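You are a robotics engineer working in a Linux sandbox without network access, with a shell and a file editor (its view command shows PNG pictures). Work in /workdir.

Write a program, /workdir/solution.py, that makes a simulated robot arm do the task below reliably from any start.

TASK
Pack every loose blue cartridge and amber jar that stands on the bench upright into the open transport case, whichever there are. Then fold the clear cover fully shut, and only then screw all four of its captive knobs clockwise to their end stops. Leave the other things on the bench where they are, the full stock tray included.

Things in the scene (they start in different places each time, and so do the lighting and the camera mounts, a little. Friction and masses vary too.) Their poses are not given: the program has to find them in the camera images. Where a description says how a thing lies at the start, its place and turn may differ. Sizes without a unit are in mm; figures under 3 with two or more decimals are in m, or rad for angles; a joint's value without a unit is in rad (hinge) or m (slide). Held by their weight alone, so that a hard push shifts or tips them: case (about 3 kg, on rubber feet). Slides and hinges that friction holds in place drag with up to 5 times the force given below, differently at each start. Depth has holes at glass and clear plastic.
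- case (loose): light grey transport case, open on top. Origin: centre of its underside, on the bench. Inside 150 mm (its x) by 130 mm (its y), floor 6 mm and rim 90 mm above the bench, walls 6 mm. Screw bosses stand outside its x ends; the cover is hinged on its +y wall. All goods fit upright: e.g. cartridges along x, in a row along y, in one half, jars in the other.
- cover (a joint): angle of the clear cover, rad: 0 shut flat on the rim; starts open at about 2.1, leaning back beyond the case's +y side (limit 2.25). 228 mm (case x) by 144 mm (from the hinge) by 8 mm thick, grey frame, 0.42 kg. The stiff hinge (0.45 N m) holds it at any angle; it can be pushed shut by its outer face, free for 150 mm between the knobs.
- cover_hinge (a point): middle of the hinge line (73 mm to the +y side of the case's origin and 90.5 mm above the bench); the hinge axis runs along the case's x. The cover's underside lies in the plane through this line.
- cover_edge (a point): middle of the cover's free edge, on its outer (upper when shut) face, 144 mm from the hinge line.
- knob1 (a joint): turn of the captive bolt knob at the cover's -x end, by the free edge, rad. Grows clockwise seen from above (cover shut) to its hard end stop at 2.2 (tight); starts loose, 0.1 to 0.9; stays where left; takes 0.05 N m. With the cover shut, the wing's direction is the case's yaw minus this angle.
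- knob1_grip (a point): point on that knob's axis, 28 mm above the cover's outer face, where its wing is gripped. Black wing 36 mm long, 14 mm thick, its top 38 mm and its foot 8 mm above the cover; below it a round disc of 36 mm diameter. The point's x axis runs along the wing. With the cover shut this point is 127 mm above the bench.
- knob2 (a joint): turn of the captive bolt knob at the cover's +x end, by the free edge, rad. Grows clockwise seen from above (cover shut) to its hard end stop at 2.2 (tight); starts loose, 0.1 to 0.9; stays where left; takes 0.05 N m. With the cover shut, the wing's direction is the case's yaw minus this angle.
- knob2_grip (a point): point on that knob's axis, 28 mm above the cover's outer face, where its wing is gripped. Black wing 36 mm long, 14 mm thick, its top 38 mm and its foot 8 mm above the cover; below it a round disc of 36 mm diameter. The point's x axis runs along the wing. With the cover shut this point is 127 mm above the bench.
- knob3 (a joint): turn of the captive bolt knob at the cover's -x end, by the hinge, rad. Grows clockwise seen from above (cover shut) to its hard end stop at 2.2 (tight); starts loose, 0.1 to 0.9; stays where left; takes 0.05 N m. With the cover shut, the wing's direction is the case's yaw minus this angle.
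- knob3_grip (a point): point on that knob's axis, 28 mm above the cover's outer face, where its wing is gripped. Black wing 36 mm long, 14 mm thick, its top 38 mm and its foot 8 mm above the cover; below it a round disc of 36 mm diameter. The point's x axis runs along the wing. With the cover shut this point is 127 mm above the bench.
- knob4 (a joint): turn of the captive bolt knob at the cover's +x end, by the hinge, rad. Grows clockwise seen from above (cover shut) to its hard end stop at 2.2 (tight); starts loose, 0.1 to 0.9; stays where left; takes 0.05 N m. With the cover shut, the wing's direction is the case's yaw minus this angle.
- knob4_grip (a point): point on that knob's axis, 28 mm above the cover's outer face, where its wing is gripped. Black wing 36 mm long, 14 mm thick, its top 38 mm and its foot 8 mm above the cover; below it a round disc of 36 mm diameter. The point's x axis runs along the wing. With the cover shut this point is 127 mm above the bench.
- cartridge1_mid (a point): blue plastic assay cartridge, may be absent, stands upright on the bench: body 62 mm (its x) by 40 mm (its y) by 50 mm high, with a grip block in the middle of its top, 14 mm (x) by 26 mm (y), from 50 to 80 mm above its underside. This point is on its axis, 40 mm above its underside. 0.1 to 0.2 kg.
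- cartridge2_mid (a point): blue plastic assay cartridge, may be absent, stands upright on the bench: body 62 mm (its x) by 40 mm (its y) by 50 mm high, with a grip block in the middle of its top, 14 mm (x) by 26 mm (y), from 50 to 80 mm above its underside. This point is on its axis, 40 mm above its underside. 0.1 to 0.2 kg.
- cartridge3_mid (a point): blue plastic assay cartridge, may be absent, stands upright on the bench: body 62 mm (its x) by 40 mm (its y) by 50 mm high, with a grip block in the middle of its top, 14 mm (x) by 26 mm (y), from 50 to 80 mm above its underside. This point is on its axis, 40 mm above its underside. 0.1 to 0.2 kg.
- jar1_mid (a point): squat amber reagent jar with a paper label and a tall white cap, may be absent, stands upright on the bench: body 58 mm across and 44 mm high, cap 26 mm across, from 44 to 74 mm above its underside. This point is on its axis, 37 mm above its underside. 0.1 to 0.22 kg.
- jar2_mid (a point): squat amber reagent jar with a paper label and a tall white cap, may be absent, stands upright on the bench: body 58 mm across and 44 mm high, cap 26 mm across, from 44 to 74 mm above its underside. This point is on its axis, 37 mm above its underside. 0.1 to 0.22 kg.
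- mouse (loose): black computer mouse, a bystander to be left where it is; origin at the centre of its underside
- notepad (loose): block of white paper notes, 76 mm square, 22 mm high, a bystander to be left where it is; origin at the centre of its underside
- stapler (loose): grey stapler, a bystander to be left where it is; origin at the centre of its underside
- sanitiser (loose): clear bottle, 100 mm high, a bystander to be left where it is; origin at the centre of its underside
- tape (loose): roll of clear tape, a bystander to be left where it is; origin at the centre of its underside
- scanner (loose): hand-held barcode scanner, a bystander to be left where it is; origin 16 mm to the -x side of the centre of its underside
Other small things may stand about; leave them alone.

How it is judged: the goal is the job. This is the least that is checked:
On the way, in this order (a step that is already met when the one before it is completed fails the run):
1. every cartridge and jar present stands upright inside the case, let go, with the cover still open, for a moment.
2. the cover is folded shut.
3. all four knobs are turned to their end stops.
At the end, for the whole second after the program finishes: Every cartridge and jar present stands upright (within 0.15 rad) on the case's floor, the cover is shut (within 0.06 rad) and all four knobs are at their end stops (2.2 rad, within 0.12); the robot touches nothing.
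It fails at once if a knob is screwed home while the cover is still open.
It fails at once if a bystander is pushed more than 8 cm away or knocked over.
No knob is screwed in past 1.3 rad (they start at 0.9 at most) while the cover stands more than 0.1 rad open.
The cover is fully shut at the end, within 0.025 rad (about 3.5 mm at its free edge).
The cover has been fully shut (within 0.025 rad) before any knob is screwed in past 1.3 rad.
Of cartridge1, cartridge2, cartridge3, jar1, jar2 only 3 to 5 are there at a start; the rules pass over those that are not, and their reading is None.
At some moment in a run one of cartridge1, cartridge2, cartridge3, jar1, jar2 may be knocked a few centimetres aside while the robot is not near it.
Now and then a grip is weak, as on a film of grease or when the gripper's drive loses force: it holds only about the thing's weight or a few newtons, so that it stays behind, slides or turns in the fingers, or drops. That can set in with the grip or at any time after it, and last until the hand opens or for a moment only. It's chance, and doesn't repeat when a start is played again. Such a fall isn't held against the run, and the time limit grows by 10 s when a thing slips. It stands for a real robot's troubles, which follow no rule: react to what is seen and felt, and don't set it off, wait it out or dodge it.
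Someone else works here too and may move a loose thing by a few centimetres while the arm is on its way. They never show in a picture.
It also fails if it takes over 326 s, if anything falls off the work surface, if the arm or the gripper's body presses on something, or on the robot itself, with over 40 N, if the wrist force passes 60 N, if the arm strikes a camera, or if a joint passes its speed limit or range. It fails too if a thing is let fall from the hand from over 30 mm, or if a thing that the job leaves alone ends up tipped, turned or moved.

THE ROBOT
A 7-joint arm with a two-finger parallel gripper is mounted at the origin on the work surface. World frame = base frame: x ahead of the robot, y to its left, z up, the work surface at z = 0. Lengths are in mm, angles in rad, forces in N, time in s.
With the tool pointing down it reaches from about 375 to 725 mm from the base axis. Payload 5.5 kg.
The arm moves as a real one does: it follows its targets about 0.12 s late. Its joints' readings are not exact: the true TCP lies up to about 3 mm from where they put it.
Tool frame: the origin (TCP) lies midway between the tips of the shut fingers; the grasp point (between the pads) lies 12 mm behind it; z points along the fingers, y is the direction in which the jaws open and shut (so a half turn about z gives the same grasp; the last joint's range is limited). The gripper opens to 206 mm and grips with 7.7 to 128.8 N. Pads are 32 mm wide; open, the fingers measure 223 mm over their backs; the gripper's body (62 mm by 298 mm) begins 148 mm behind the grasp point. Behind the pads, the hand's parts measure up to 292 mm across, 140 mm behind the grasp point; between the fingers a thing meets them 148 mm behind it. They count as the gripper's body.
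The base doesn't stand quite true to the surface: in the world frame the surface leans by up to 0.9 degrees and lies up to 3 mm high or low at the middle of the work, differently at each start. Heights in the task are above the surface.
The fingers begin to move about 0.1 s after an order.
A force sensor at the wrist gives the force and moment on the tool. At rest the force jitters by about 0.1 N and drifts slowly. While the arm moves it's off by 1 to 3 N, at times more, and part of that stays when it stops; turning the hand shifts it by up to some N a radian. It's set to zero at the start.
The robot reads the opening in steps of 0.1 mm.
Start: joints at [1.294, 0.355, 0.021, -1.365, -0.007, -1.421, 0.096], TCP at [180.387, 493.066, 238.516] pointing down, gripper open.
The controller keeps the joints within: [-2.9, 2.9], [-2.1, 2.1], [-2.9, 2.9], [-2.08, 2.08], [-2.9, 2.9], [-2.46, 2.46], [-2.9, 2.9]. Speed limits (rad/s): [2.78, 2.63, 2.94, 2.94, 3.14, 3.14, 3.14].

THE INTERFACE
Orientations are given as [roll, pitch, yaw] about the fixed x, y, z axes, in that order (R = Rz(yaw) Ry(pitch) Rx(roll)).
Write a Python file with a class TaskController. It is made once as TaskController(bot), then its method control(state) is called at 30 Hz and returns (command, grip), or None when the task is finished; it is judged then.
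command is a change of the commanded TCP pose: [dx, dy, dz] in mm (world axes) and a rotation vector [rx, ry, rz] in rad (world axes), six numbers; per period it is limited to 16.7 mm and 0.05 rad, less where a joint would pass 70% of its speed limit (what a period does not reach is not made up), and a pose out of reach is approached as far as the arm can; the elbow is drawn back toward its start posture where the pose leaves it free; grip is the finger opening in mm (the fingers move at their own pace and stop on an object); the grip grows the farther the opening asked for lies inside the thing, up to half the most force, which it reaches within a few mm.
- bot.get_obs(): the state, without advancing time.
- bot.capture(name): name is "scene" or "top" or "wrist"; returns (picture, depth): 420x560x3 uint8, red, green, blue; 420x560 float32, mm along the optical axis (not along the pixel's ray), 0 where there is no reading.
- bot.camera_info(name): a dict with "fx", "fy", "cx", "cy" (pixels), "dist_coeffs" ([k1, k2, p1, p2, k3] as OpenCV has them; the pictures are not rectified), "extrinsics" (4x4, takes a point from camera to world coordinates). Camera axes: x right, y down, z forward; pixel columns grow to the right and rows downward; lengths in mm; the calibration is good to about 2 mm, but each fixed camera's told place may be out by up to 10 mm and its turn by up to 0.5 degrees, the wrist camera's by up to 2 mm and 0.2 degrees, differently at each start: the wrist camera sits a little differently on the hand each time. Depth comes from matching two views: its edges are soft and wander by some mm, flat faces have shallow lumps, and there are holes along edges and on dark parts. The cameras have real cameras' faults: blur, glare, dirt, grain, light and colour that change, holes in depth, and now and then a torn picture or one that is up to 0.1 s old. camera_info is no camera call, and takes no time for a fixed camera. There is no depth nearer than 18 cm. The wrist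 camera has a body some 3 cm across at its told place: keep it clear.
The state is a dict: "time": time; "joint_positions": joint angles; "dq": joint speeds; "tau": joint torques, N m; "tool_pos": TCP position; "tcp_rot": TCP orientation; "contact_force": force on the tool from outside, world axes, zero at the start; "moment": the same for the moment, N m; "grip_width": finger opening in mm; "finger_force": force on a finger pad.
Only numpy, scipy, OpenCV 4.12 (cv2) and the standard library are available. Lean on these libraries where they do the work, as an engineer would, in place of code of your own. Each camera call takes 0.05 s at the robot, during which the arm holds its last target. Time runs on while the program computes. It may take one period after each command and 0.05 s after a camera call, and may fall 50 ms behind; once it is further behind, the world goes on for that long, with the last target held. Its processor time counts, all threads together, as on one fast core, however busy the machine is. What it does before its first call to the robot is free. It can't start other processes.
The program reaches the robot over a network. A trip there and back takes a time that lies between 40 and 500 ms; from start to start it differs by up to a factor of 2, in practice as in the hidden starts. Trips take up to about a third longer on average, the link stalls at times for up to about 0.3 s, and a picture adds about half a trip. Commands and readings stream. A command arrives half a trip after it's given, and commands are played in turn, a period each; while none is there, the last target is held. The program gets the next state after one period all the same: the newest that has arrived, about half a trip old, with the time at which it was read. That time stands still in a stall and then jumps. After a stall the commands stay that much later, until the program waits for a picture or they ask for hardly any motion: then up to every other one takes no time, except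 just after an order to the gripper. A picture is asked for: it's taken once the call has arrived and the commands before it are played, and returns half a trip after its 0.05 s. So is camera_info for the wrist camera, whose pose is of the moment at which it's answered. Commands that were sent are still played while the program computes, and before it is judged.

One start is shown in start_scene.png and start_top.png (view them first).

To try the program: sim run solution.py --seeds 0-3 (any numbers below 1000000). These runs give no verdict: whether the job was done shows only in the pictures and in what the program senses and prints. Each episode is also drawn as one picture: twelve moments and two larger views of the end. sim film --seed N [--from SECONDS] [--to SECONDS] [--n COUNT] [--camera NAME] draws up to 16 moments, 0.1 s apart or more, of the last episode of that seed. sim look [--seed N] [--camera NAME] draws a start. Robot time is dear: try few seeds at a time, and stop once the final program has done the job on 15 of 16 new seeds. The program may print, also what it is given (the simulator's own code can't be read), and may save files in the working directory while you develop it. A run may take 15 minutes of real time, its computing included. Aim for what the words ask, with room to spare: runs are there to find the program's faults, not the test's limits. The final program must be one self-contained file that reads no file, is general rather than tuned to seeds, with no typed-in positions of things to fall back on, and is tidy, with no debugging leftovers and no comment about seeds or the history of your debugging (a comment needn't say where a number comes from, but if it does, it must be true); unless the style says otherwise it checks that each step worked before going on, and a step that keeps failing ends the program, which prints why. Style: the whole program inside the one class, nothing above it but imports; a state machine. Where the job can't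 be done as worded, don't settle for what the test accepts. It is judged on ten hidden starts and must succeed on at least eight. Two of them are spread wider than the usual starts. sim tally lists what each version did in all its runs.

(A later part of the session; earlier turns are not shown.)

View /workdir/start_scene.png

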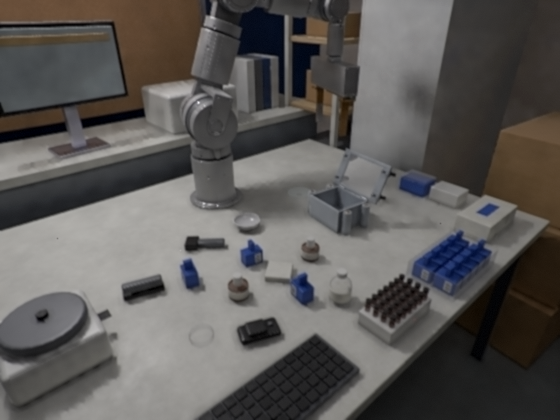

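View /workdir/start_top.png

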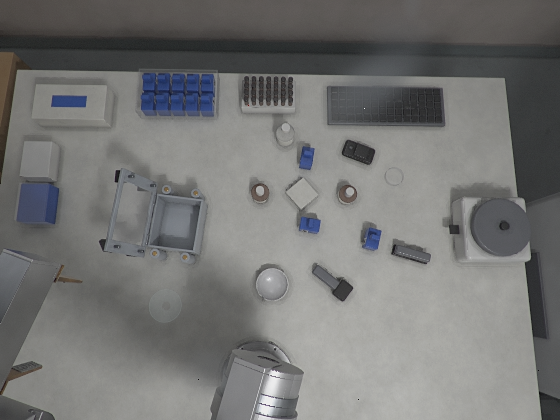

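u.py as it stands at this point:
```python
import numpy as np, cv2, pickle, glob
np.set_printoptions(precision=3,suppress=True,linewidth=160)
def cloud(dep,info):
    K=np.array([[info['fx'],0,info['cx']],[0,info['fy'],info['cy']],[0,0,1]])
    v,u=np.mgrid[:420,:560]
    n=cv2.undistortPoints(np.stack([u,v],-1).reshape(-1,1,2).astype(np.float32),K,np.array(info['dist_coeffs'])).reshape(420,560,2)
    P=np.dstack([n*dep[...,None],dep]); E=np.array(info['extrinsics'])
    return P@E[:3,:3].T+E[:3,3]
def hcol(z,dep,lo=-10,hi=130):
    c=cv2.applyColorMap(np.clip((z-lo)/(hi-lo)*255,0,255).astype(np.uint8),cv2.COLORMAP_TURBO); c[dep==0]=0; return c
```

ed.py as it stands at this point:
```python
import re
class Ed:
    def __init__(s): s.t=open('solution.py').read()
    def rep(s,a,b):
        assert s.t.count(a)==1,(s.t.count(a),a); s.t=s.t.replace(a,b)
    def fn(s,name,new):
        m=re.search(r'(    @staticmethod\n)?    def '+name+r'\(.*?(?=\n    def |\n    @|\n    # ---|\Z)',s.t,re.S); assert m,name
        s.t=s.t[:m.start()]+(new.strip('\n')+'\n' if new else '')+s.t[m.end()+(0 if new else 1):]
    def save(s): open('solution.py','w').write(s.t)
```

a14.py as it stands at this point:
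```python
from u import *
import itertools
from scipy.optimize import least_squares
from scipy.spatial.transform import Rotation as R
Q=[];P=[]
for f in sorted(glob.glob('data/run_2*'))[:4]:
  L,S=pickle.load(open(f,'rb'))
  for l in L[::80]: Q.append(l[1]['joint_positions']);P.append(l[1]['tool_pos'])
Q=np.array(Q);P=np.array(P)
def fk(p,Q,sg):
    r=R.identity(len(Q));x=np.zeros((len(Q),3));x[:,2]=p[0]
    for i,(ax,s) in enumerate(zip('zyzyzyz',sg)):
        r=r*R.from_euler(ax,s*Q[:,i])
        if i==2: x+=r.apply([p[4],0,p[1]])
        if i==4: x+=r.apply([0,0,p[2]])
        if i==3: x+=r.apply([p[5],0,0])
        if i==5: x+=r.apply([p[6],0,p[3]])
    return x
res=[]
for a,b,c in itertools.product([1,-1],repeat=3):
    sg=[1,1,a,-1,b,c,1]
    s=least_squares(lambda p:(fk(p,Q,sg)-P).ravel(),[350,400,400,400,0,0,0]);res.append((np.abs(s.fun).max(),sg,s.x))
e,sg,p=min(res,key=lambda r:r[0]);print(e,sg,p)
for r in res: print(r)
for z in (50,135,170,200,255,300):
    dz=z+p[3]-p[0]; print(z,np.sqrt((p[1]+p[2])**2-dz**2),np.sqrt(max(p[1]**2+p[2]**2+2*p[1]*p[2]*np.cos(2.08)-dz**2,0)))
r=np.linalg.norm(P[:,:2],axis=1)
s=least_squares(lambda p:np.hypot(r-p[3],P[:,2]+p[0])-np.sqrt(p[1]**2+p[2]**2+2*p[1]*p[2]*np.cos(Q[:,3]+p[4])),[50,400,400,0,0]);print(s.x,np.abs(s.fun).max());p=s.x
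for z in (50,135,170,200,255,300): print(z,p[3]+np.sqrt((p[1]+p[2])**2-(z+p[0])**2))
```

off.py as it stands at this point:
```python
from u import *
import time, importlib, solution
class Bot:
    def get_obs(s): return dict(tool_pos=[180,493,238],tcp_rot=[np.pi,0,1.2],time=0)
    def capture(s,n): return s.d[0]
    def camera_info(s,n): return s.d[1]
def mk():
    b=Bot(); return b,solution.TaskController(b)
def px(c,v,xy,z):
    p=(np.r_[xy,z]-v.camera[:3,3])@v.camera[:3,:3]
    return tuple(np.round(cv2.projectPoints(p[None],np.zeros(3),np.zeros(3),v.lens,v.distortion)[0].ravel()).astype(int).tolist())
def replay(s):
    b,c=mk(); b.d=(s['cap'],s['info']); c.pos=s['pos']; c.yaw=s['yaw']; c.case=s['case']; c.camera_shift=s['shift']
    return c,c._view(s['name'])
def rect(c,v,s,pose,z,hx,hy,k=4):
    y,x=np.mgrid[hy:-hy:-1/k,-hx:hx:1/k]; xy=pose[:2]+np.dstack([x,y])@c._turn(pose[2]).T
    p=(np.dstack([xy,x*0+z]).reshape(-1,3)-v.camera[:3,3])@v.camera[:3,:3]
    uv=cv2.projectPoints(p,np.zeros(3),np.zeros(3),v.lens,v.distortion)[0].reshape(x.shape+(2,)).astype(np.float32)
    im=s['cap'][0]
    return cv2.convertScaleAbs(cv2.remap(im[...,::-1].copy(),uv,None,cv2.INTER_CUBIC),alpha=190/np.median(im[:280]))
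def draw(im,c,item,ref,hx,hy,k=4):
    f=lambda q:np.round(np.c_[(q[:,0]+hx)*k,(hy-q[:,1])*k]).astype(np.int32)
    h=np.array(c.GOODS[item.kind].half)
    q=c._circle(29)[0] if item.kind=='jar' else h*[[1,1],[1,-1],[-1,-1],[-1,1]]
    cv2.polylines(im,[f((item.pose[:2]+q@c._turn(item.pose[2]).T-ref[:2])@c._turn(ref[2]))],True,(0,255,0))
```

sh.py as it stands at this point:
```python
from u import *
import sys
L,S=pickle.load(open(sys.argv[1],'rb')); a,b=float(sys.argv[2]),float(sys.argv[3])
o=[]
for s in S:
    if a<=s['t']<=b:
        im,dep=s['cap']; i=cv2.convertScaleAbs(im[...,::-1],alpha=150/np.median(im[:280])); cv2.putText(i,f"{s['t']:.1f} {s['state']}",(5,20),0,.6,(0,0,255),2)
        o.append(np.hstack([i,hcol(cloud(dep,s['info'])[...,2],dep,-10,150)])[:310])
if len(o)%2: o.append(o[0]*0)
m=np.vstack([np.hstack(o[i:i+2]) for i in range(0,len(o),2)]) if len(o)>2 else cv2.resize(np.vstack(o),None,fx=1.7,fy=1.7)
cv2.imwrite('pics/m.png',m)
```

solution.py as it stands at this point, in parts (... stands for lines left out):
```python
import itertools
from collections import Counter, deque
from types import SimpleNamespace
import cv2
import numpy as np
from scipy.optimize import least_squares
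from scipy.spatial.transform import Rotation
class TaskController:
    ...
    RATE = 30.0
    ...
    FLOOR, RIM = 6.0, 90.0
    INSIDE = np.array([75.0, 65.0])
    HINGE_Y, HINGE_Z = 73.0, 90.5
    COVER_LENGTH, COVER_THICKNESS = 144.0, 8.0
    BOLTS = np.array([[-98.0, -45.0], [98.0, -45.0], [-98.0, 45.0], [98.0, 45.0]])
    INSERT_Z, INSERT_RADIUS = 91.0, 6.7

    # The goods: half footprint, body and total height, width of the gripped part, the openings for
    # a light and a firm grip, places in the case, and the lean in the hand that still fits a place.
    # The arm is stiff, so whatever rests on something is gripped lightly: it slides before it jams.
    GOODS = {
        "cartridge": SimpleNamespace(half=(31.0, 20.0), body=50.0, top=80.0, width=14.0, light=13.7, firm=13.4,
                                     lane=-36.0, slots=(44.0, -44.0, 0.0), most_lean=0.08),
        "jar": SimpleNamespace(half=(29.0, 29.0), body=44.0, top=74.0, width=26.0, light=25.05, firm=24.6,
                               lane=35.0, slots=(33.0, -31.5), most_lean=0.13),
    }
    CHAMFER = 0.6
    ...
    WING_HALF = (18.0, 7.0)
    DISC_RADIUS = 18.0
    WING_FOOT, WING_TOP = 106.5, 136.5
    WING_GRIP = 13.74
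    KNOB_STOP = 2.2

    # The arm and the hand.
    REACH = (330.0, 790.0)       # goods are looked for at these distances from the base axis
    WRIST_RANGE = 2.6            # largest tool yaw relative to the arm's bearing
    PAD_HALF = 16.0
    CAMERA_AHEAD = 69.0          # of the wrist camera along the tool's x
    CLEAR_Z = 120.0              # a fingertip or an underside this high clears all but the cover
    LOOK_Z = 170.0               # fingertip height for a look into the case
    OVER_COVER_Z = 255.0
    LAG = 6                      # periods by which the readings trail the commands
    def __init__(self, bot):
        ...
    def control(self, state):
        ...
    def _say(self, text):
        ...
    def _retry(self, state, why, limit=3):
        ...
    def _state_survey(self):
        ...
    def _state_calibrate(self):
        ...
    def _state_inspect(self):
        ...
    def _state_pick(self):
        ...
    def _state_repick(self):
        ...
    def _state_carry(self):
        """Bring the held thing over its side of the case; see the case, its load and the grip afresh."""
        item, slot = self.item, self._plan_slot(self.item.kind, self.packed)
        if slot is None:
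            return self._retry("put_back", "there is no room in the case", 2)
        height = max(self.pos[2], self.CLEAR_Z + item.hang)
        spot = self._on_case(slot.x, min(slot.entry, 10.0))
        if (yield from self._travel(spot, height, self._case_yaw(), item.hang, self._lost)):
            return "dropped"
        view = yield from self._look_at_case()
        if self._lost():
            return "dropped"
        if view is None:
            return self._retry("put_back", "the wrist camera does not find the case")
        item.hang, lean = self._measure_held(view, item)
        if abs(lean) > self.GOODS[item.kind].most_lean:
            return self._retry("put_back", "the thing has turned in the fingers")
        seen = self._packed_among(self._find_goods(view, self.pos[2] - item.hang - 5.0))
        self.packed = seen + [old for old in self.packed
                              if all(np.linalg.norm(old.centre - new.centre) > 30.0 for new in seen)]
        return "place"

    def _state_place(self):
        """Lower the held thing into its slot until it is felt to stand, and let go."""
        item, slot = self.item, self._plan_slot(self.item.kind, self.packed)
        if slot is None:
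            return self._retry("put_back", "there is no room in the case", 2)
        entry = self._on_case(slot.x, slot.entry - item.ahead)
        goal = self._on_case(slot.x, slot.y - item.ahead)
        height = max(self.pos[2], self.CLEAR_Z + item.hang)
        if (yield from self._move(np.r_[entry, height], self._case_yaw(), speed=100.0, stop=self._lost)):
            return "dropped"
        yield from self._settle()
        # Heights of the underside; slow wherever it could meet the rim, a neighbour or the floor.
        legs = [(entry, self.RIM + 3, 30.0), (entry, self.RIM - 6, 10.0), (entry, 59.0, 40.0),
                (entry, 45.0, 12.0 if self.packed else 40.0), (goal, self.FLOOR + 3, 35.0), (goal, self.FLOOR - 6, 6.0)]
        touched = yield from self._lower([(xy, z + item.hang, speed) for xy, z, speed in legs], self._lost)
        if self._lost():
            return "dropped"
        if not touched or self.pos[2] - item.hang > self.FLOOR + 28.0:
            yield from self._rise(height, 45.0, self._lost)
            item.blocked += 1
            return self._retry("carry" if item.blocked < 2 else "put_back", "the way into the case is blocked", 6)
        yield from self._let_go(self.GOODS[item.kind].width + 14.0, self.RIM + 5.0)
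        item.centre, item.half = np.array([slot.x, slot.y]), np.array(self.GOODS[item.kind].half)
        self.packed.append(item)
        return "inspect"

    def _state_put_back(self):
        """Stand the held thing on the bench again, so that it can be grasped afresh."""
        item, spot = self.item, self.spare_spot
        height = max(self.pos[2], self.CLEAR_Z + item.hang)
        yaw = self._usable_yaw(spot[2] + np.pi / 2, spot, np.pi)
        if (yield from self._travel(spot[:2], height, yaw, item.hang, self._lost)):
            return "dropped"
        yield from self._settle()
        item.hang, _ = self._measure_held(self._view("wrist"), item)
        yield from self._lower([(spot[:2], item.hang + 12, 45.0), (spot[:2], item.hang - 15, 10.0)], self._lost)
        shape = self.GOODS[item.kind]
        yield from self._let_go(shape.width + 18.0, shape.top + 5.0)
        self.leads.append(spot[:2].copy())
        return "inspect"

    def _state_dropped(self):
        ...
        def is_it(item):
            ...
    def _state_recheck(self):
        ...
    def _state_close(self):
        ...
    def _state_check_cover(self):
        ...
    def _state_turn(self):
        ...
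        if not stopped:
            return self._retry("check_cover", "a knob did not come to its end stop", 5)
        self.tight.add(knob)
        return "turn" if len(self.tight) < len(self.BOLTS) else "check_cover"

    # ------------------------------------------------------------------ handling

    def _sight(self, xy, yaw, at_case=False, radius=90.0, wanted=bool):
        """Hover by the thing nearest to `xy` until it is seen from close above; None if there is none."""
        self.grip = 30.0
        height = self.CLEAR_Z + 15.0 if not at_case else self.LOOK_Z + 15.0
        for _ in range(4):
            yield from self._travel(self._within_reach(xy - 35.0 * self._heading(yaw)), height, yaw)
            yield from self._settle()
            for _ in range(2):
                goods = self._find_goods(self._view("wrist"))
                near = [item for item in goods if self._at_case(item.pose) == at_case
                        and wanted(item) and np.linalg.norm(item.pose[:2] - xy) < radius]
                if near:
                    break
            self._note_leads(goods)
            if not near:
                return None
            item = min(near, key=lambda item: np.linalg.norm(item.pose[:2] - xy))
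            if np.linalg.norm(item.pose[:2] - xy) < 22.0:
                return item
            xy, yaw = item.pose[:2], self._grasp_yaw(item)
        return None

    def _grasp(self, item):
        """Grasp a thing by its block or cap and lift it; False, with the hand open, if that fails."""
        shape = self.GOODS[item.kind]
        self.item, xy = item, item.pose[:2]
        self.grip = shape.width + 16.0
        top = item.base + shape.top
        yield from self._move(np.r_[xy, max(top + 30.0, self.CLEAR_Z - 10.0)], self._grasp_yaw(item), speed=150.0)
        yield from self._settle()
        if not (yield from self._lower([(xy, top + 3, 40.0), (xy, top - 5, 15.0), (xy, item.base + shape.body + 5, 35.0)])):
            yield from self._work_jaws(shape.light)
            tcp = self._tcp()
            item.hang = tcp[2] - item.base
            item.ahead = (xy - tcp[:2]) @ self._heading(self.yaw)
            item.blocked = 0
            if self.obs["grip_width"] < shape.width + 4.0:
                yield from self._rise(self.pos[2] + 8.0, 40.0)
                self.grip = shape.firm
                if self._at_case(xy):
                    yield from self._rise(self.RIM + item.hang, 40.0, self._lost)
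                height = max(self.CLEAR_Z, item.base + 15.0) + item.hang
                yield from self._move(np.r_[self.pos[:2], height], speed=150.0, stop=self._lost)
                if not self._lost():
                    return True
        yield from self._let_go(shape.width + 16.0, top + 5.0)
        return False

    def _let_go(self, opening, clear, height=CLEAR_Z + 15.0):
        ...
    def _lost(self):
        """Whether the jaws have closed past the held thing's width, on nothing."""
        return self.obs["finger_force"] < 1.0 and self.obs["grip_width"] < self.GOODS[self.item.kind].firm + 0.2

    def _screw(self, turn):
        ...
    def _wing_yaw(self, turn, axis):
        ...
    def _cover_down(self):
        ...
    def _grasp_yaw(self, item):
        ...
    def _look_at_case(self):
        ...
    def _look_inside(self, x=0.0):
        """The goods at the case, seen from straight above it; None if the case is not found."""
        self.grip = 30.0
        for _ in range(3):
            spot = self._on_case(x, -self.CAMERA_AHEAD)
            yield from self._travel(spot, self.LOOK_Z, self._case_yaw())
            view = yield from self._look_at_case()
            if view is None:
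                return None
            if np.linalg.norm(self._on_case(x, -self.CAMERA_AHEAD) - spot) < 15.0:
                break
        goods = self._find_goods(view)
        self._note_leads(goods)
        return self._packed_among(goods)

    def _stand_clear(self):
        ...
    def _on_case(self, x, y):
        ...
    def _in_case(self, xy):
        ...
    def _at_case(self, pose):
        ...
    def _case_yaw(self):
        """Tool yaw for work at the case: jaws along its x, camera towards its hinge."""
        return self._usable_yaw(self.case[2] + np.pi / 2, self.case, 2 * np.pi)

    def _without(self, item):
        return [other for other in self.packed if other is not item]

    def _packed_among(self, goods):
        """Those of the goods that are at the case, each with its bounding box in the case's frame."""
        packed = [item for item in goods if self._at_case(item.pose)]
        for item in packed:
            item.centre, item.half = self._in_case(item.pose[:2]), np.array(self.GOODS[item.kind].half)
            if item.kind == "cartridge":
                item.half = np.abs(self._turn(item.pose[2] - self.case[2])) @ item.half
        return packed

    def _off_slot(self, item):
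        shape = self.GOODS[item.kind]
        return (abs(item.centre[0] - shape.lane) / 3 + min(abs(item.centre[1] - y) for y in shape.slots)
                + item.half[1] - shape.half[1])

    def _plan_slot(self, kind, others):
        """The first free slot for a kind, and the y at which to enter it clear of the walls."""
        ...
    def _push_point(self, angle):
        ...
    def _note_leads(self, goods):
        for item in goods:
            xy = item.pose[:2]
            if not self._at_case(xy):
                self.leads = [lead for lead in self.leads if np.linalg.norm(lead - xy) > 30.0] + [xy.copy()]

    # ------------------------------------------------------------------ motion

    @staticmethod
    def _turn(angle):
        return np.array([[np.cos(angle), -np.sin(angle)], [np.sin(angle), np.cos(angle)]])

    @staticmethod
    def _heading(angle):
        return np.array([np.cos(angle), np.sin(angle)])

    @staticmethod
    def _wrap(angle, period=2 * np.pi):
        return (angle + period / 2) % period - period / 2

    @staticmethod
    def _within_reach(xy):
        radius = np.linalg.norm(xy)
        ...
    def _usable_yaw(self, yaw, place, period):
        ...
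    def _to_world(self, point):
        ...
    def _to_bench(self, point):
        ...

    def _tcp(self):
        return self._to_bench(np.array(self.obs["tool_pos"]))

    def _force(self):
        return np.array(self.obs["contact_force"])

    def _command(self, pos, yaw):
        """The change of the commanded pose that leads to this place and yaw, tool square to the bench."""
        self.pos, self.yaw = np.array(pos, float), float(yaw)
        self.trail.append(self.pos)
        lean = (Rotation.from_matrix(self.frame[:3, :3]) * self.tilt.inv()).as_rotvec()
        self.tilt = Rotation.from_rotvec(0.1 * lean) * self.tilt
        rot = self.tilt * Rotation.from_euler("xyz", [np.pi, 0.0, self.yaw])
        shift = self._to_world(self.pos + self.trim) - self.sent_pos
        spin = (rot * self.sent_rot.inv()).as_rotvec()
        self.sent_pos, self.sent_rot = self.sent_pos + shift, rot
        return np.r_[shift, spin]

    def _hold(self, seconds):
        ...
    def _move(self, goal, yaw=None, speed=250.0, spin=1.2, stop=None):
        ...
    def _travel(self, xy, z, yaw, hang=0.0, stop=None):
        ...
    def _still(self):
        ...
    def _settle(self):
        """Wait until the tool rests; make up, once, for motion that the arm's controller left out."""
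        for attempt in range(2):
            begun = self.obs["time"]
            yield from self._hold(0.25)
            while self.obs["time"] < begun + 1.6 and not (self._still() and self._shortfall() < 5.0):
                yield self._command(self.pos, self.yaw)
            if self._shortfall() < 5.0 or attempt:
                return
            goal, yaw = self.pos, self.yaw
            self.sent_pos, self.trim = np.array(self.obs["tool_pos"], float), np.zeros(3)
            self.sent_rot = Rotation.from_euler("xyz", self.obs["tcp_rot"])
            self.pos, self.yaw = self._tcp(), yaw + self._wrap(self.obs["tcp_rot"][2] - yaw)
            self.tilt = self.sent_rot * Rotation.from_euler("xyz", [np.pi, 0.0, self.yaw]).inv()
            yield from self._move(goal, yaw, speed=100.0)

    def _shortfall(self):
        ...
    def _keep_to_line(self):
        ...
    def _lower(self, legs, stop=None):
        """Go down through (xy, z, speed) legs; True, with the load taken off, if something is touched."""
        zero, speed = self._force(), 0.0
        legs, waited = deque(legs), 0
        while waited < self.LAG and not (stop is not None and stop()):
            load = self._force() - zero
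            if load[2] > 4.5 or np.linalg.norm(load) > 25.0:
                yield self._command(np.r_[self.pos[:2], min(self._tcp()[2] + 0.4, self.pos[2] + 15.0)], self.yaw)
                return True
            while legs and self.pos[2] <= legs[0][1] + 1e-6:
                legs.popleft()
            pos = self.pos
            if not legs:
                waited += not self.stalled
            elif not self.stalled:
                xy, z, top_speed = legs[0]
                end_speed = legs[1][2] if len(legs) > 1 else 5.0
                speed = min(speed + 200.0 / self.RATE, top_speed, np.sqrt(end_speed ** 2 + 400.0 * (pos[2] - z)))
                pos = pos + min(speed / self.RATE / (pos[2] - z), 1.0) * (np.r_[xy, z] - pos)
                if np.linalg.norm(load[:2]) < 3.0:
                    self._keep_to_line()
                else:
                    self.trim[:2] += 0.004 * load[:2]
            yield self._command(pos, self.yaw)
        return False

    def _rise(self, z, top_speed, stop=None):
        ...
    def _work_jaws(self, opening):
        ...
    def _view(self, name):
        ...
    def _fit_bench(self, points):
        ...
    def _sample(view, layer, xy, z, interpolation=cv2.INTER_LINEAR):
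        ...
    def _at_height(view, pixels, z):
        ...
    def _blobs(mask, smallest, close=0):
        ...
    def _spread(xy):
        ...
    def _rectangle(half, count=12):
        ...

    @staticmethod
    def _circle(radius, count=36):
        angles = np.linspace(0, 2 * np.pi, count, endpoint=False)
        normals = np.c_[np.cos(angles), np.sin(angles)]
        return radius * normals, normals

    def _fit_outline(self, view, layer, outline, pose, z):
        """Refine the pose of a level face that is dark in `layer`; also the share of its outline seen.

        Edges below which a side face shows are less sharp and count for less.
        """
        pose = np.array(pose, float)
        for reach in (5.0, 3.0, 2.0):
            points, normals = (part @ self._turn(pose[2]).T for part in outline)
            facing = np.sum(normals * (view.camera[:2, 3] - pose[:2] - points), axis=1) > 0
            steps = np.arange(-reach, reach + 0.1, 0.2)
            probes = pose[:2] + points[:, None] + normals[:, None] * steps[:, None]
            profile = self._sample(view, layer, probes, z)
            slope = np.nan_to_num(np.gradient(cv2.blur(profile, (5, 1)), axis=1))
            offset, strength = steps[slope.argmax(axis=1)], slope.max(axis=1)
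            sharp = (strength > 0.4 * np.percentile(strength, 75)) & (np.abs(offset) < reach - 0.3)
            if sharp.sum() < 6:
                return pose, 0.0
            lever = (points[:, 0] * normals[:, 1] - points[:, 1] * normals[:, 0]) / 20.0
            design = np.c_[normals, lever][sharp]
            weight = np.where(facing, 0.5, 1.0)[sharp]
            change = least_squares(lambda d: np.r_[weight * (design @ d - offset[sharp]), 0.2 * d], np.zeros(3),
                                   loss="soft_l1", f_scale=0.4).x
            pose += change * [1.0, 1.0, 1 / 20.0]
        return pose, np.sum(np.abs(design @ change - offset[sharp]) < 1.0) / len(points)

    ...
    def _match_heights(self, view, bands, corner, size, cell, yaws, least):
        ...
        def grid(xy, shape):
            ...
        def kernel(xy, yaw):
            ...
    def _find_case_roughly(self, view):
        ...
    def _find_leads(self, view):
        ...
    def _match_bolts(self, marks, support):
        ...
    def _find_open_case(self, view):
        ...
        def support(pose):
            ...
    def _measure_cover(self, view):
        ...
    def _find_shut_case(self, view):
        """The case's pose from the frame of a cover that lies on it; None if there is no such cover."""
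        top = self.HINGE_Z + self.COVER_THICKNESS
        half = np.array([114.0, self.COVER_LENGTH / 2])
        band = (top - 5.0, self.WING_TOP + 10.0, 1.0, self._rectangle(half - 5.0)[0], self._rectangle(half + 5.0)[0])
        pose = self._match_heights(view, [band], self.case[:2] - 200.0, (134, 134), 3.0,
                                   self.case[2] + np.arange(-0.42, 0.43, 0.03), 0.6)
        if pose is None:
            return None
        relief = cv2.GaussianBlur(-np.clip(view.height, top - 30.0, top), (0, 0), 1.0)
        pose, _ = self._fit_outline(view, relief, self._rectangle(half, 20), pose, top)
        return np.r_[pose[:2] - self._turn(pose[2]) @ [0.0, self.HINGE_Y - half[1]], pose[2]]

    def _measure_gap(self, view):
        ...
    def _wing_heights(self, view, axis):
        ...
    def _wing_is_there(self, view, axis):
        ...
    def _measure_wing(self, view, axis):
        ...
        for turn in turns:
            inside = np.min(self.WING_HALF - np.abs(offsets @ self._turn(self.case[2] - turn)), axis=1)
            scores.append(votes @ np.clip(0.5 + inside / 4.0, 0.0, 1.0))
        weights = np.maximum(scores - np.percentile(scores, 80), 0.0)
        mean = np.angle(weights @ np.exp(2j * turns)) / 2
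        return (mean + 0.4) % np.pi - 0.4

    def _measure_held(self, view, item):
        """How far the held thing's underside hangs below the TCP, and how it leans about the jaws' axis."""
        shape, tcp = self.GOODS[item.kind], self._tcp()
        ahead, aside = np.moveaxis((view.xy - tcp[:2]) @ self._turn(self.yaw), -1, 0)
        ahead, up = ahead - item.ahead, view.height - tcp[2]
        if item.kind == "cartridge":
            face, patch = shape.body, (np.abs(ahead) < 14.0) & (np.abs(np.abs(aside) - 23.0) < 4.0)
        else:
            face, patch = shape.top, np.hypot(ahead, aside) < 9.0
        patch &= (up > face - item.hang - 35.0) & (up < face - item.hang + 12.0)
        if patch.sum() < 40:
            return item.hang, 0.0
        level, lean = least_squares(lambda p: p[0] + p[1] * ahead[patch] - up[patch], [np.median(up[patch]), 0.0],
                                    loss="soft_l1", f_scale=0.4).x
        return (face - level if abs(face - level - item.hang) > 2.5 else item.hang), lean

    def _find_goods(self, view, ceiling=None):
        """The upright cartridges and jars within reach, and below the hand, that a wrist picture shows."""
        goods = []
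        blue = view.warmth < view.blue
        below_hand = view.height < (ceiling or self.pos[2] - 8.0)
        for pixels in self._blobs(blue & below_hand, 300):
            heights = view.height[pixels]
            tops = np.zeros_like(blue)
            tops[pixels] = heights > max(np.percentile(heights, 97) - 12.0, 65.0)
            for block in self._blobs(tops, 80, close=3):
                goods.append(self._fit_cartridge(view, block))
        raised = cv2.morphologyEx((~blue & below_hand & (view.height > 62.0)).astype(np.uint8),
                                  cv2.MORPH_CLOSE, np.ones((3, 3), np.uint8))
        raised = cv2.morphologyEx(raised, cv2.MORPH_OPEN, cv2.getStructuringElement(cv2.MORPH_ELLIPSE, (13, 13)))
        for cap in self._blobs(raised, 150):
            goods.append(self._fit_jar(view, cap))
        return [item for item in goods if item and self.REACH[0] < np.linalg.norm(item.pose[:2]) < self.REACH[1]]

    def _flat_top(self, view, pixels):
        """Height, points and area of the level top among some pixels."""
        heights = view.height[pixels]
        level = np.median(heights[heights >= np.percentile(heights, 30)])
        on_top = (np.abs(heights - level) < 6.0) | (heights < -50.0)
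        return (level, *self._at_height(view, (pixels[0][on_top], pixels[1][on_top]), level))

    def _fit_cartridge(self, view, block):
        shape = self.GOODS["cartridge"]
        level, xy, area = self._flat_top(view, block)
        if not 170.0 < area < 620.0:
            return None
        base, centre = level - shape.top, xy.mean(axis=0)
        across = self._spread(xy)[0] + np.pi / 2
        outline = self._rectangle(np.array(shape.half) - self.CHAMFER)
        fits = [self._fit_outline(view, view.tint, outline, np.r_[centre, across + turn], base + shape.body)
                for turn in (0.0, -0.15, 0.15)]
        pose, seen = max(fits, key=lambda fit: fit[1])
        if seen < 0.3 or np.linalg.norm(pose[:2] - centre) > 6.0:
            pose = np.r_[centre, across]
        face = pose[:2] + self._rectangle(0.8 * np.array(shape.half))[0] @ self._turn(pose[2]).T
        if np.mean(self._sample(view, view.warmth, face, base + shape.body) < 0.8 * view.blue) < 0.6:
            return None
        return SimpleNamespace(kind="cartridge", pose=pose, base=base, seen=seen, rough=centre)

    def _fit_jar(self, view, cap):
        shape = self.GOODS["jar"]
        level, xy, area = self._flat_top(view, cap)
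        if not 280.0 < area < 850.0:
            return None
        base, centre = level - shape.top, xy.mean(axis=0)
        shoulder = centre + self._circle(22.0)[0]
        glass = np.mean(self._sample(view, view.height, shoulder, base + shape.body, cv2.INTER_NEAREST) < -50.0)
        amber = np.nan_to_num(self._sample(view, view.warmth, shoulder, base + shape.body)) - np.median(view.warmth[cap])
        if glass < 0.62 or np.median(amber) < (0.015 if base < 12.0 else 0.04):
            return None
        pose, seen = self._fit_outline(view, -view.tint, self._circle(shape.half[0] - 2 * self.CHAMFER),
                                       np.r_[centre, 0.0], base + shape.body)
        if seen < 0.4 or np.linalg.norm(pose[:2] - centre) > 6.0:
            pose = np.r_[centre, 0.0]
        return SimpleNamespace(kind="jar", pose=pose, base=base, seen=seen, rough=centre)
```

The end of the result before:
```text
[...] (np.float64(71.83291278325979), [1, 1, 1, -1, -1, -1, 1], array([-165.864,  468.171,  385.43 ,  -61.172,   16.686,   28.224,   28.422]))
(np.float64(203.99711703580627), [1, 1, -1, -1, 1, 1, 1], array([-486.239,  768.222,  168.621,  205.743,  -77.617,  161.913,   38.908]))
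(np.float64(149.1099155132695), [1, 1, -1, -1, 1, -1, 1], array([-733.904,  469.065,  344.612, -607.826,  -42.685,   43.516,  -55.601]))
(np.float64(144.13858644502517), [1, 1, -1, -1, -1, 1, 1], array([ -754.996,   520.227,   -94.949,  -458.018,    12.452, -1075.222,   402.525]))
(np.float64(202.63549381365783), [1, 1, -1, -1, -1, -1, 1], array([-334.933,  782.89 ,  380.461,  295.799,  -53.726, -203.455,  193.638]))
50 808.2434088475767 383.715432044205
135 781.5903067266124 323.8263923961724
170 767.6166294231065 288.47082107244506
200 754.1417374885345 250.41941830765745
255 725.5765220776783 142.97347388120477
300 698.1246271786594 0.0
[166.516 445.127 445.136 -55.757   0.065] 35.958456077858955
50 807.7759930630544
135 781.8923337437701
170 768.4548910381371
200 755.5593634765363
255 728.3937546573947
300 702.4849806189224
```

```bash
cd /workdir; cat > a15.py <<'E'
from u import *
for f in sorted(glob.glob('data/run_21*')):
  L,S=pickle.load(open(f,'rb'))
  for l in (max(L,key=lambda l:l[1]['joint_positions'][3]),max(L,key=lambda l:np.linalg.norm(l[1]['tool_pos'][:2]))):
    p=l[1]['tool_pos']; print(l[0],round(np.linalg.norm(p[:2])),round(p[2]),l[1]['joint_positions'],l[1]['tcp_rot'])
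E
python3 a15.py
```

```text
inspect 668 263 [ 0.419  0.653  0.263 -0.8   -0.16  -1.696 -0.823] [ 3.135 -0.005  1.431]
turn 722 171 [ 0.065  0.779  0.344 -0.819 -0.233 -1.554 -1.94 ] [3.121 0.001 2.255]
turn 689 160 [ 0.28   0.764  0.086 -0.891 -0.066 -1.492  2.42 ] [-3.14  -0.007 -2.072]
pick 692 140 [-0.781  0.764  0.125 -0.944 -0.097 -1.437 -2.386] [-3.135  0.007  1.709]
carry 711 178 [-0.724  0.813  0.188 -0.74  -0.146 -1.604  0.215] [ 3.131  0.004 -0.813]
pick 721 142 [-0.751  0.855  0.149 -0.759 -0.121 -1.542 -2.155] [-3.13   0.003  1.507]
recheck 668 250 [ 0.657  0.673  0.203 -0.804 -0.138 -1.675 -0.53 ] [3.132 0.007 1.332]
pick 672 141 [-0.728  0.721  0.024 -1.032 -0.02  -1.376 -2.039] [3.132 0.009 1.333]
pick 720 136 [-0.712  0.87   0.112 -0.75  -0.093 -1.536 -2.225] [-3.128 -0.001  1.59 ]
pick 721 136 [-0.712  0.87   0.107 -0.75  -0.089 -1.534 -2.225] [-3.13   0.     1.586]
```

```bash
cd /workdir; cat > e6.py <<'E'
from ed import Ed
e=Ed()
e.fn('_sight','''
    def _sight(self, xy, yaw, at_case=False, radius=90.0, wanted=bool):
        """Hover by the thing nearest to `xy` until it is seen as it will be grasped; None if there is none."""
        self.grip = 30.0
        height = self.LOOK_Z + 15.0 if at_case else self.CLEAR_Z + 15.0
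        standoffs, item = [40.0, 95.0], None
        for _ in range(5):
            yield from self._travel(self._within_reach(xy - standoffs[0] * self._heading(yaw)), height, yaw)
            yield from self._settle()
            goods = self._find_goods(self._view("wrist"))
            self._note_leads(goods)
            near = [item for item in goods if self._at_case(item.pose) == at_case
                    and wanted(item) and np.linalg.norm(item.pose[:2] - xy) < radius]
            if not near:
                standoffs.pop(0)  # glare may hide it from here, but not from elsewhere
                if not standoffs:
                    return None
                continue
            item = min(near, key=lambda item: np.linalg.norm(item.pose[:2] - xy))
            if np.linalg.norm(item.pose[:2] - xy) < 25.0 and abs(self._grasp_yaw(item) - yaw) < 0.5:
                break
            xy, yaw = item.pose[:2], self._grasp_yaw(item)
        return item
''')
e.rep('''        return self.obs["finger_force"] < 1.0 and self.obs["grip_width"] < self.GOODS[self.item.kind].firm + 0.2''',
'''        return self.obs["finger_force"] < 0.3 and self.obs["grip_width"] < self.GOODS[self.item.kind].light + 0.15''')
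e.rep('''        yield from self._settle()
        # Heights of the underside''','''        self.grip = self.GOODS[item.kind].light
        yield from self._settle()
        # Heights of the underside''')
e.rep('''            yield from self._rise(height, 45.0, self._lost)
''','''            yield from self._rise(height, 45.0, self._lost)
            self.grip = self.GOODS[item.kind].firm
''')
e.rep('''        yield from self._settle()
        item.hang, _ = self._measure_held(self._view("wrist"), item)
''','''        shape = self.GOODS[item.kind]
        self.grip = shape.light
        yield from self._settle()
        self._measure_held(self._view("wrist"), item)
''')
e.rep('''        shape = self.GOODS[item.kind]
        yield from self._let_go(shape.width + 18.0''','''        yield from self._let_go(shape.width + 18.0''')
e.rep('''        item.hang, lean = self._measure_held(view, item)
        if abs(lean) > self.GOODS[item.kind].most_lean:
''','''        self._measure_held(view, item)
        if abs(item.lean) > self.GOODS[item.kind].most_lean:
''')
e.rep('''        self.packed = seen + [old''','''        seen = [new for new in seen if new.centre[1] > self._in_case(self.pos[:2])[1] + 30.0]  # clear of the hand
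        self.packed = seen + [old''')
e.fn('_measure_held','''
    def _measure_held(self, view, item):
        """Update how the thing sits in the hand: its hang below the TCP, its lean, and a jar's roll along the pads."""
        shape, tcp = self.GOODS[item.kind], self._tcp()
        if item.kind == "jar":
            points, normals = self._circle(shape.half[0], 72)
            front = normals[:, 0] > 0.6
            pose, seen = self._fit_outline(view, -view.tint, (points[front], normals[front]),
                                           np.r_[tcp[:2] + item.ahead * self._heading(self.yaw), self.yaw],
                                           tcp[2] - item.hang + shape.body - 4.0)
            if seen > 0.7:
                item.ahead = (pose[:2] - tcp[:2]) @ self._heading(self.yaw)
        ahead, aside = np.moveaxis((view.xy - tcp[:2]) @ self._turn(self.yaw), -1, 0)
        ahead, up = ahead - item.ahead, view.height - tcp[2]
        if item.kind == "cartridge":
            face, patch = shape.body, (np.abs(ahead) < 14.0) & (np.abs(np.abs(aside) - 23.0) < 4.0)
        else:
            face, patch = shape.top, np.hypot(ahead, aside) < 8.0
        patch &= (up > face - item.hang - 35.0) & (up < face - item.hang + 12.0)
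        item.lean = 0.0
        if patch.sum() > 40:
            level, item.lean = least_squares(lambda p: p[0] + p[1] * ahead[patch] - up[patch],
                                             [np.median(up[patch]), 0.0], loss="soft_l1", f_scale=0.4).x
            if abs(face - level - item.hang) > 2.5:
                item.hang = face - level
''')
e.fn('_packed_among','''
    def _packed_among(self, goods):
        """Those of the goods that are at the case, each with its bounding box in the case's frame."""
        packed = [item for item in goods if self._at_case(item.pose)]
        for item in packed:
            item.centre, item.half = self._in_case(item.pose[:2]), np.array(self.GOODS[item.kind].half)
            if item.kind == "cartridge":
                skew = max(abs(self._wrap(item.pose[2] - self.case[2], np.pi)) - 0.04, 0.0)
                item.half = np.abs(self._turn(skew)) @ item.half
        return packed
''')
e.fn('_find_goods','''
    def _find_goods(self, view, ceiling=None):
        """The upright cartridges and jars within reach, and below the hand, that a wrist picture shows.

        Blocks and caps are sought as raised patches; colour parts a block from a wall close beside it.
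        """
        found = []
        below_hand = view.height < (ceiling or self.pos[2] - 8.0)
        for pixels in self._blobs((view.warmth < view.blue) & below_hand, 300):
            heights = view.height[pixels]
            tops = np.zeros_like(below_hand)
            tops[pixels] = heights > max(np.percentile(heights, 97) - 12.0, 65.0)
            found += [self._fit_cartridge(view, block) for block in self._blobs(tops, 80, close=3)]
        raised = cv2.medianBlur((below_hand & (view.height > 64.0)).astype(np.uint8), 5)
        for pixels in self._blobs(raised, 120):
            found.append(self._fit_jar(view, pixels) or self._fit_cartridge(view, pixels))
        goods = []
        for item in sorted(filter(None, found), key=lambda item: abs(item.top_area - self.GOODS[item.kind].top_area)):
            if (self.REACH[0] < np.linalg.norm(item.pose[:2]) < self.REACH[1]
                    and all(np.linalg.norm(item.pose[:2] - other.pose[:2]) > 25.0 for other in goods)):
                goods.append(item)
        return goods
''')
e.fn('_fit_cartridge','''
    def _fit_cartridge(self, view, block):
        """The cartridge of which some pixels are the grip block, if there is one."""
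        shape = self.GOODS["cartridge"]
        level, xy, area = self._flat_top(view, block)
        if not 0.55 < area / shape.top_area < 1.7:
            return None
        base, centre = level - shape.top, xy.mean(axis=0)
        across, z = self._spread(xy)[0] + np.pi / 2, base + shape.body
        outline = self._rectangle(np.array(shape.half) - self.CHAMFER)
        for layer in (view.tint, self._relief(view, z)):
            pose, seen = max((self._fit_outline(view, layer, outline, np.r_[centre, across + turn], z)
                              for turn in (0.0, -0.15, 0.15)), key=lambda fit: fit[1])
            if seen > (0.3 if base > 3.0 else 0.55) and np.linalg.norm(pose[:2] - centre) < 6.0:
                break
        else:
            pose = np.r_[centre, across]
        if base > 3.0:
            pose[:2] = centre  # in the case, walls and neighbours blur the body's outline
        face = pose[:2] + self._rectangle(0.8 * np.array(shape.half))[0] @ self._turn(pose[2]).T
        heights = self._sample(view, view.height, face, z, cv2.INTER_NEAREST)
        warmth = np.nan_to_num(self._sample(view, view.warmth, face, z))
        glared = base < 3.0 and np.mean(np.abs(heights - z) < 5.0) > 0.6 and np.percentile(warmth, 25) < -0.03
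        if np.mean(warmth < 0.8 * view.blue) < 0.6 and not glared:
            return None
        return SimpleNamespace(kind="cartridge", pose=pose, base=base, top_area=area)
''')
e.rep('''    def _fit_jar(self, view, cap):
''','''    def _fit_jar(self, view, cap):
        """The jar of which some pixels are the cap, if amber glass lies around them."""
''')
e.rep("if not 280.0 < area < 850.0:","if not 0.55 < area / shape.top_area < 1.6:")
e.rep("base=base, seen=seen, rough=centre)","base=base, top_area=area)")
e.rep('''        relief = cv2.GaussianBlur(-np.clip(view.height, top - 30.0, top), (0, 0), 1.0)
        pose, _ = self._fit_outline(view, relief,''','''        pose, _ = self._fit_outline(view, self._relief(view, top),''')
e.rep('''    def _fit_outline(self''','''    @staticmethod
    def _relief(view, z):
        """A layer that is dark wherever something reaches the height z."""
        return cv2.GaussianBlur(-np.clip(view.height, z - 25.0, z), (0, 0), 1.0)

    def _fit_outline(self''')
import re
a=e.t.index("    # The goods:"); b=e.t.index("    CHAMFER")
e.t=e.t[:a]+'''    # The goods. half: of the footprint; body, top: heights; width, top_area: of the block or cap;
    # light, firm: jaw openings; lane, slots: x and y in the case; most_lean: in the hand, to still fit.
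    # The arm is stiff, so whatever may touch something is gripped lightly: it slides before it jams.
    GOODS = {
        "cartridge": SimpleNamespace(half=(31.0, 20.0), body=50.0, top=80.0, width=14.0, top_area=364.0,
                                     light=13.65, firm=13.35, lane=-36.0, slots=(43.7, -43.7, 0.0), most_lean=0.08),
        "jar": SimpleNamespace(half=(29.0, 29.0), body=44.0, top=74.0, width=26.0, top_area=530.0,
                               light=24.95, firm=24.6, lane=35.0, slots=(33.0, -31.5), most_lean=0.16),
    }
'''+e.t[b:]
e.rep('''        rot = self.tilt * Rotation.from_euler("xyz", [np.pi, 0.0, self.yaw])
''','''        rot = self.tilt * self._attitude()
''')
e.rep('''self.sent_rot * Rotation.from_euler("xyz", [np.pi, 0.0, self.yaw]).inv()''','''self.sent_rot * self._attitude().inv()''')
e.rep('''    def _command(self, pos, yaw):
        """The change of the commanded pose that leads to this place and yaw, tool square to the bench."""''','''    def _attitude(self):
        """The tool's orientation: square to the bench, or leaning outwards where the arm is too short for that."""
        x, y, z = self.pos
        radius = np.hypot(x, y)
        excess = radius - np.sqrt(max(self.ARM_SPAN ** 2 - (z + 50.0) ** 2, 0.0))
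        outwards = Rotation.from_rotvec(np.clip(excess / 400.0, 0.0, 0.3) * np.array([y, -x, 0.0]) / radius)
        return outwards * Rotation.from_euler("xyz", [np.pi, 0.0, self.yaw])

    def _command(self, pos, yaw):
        """The change of the commanded pose that leads to this place and yaw."""''')
e.rep('''    WRIST_RANGE =''','''    ARM_SPAN = 765.0             # from shoulder to wrist, with the elbow still well bent
    WRIST_RANGE =''')
e.rep('''        legs, waited = deque(legs), 0
''','''        legs, waited, patience = deque(legs), 0, 40
''')
e.rep('''                waited += not self.stalled
            elif not self.stalled:
''','''                waited += not self.stalled
            elif patience and self._tcp()[2] > self.trail[0][2] + 5.0:
                patience -= 1  # commands have piled up in the link: let them be played first
                speed *= 0.5
            elif not self.stalled:
''')
e.rep("min(self._tcp()[2] + 0.4, self.pos[2] + 15.0)","min(self._tcp()[2] + 0.6, self.pos[2] + 15.0)")
e.save()
E
python3 e6.py; sed -i 's/,round(float(i.seen),2))/)/; s/pickle.dump((s.log,s.shots),open(fn,.wb.)); return None/pickle.dump((s.log,[dict(x,cap=(x["cap"][0],x["cap"][1].astype(np.float16))) for x in s.shots[-45:]]),open(fn,"wb")); return None/' wrap.txt
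sed -i "s/b.d=(s\['cap'\],s\['info'\])/b.d=((s['cap'][0],s['cap'][1].astype(np.float32)),s['info'])/" off.py; sed -i "s/im,dep=s\['cap'\];/im,dep=s['cap']; dep=dep.astype(np.float32);/" sh.py
cat > a16.py <<'E'
from off import *
from types import SimpleNamespace as N
for f in sorted(glob.glob('data/run_2*'))[1:]:
  L,S=pickle.load(open(f,'rb')); print(f); out=[];T=0
  for s in S:
    if s['state'] not in('carry','inspect','pick','repick'): continue
    c,v=replay(s); t=time.time()
    if s['state']=='carry':
      l=[l for l in L if l[1]['time']<=s['t']][-1]; c.obs=l[1]; tcp=c._tcp()
      if l[1]['grip_width']<20: continue
      it=N(kind='jar',ahead=0.,hang=49.); c._measure_held(v,it)
      rel=next(L[i] for i in range(len(L)-1) if L[i][1]['time']>s['t'] and L[i+1][4]>L[i][4]+5)
      c.case=rel[6]; ry=c._in_case(rel[5][:2])[1]
      nx=next(q for q in S if q['t']>rel[1]['time']); c2,v2=replay(nx); c2.case=c2._find_open_case(v2)
      ys=[c2._in_case(g.pose[:2])[1] for g in c2._find_goods(v2) if g.kind=='jar']
      print('   jar ahead %.1f result %.1f lean %.2f'%(it.ahead,min((y-ry for y in ys),key=abs),it.lean))
    else:
      G=c._find_goods(v); T=max(T,time.time()-t); out.append(s['state'][0]+':'+''.join(sorted(g.kind[0].upper() if c._at_case(g.pose) else g.kind[0] for g in G)))
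  print(' '.join(out),round(T,2))
E
python3 a16.py
```

```text
data/run_20959_570_110.pkl
   jar ahead 0.8 result 3.1 lean 0.02
i: p:cj i:C p:cj i:CJ p:c i:CCJ i:CCJ 0.17
data/run_20964_575_70.pkl
   jar ahead 1.6 result 0.2 lean 0.00
i: p:cj i:J p:c i:CJ p:c i:CCJ p: p: i:CCJ i:CCJ 0.14
data/run_20975_550_40.pkl
   jar ahead 2.1 result 0.8 lean -0.01
i: p:cc i:C p:c i:CC p:cj i:CCC p:j p:j i:CCCJ i:CCCJ 0.25
data/run_20997_545_70.pkl
   jar ahead 1.7 result 0.4 lean 0.02
   jar ahead -0.1 result -1.6 lean 0.02
i: p:jj i:J p:j i:JJ p:c i:CJJ p:c i:CCJJ i:CCJJ 0.18
data/run_21363_575_115.pkl
   jar ahead -5.2 result -5.2 lean 0.03
i: p:c i:C p:c i:CC p:j i:CCJ p: p: i:CCJ i:CCJ 0.17
data/run_21412_575_115.pkl
   jar ahead 3.3 result 1.7 lean -0.00
   jar ahead -1.7 result -3.3 lean -0.01
i: p:c i:C p:cj p:cj i:CC p:jj i:CCJ p:j i:CCJJ p: p: i:CCJJ i:CCJJ 0.34
data/run_21424_550_155.pkl
   jar ahead -1.2 result -1.4 lean 0.00
   jar ahead -2.2 result -2.1 lean 0.00
i: p:cj i:C p:j i:CJ p:c p:cj i:CCJ p:j i:CCJJ p:c i:CCCJJ i:CCCJJ 1.43
data/run_21661_470_225.pkl
   jar ahead -1.9 result 2.4 lean 0.04
i: p:j i:J p:c i:CJ p:c i:CCJ i:CCJ 0.1
data/run_21747_460_240.pkl
   jar ahead 1.1 result -0.6 lean -0.01
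   jar ahead 0.8 result -0.4 lean -0.01
i: p:c i:C p:j i:CJ p:cj r:C i:CJ p:cj i:CJJ p:c i:CCJJ p:c r:CCJJ i:CCJJ p:c i:CCCJJ i:CCCJJ 0.24
```

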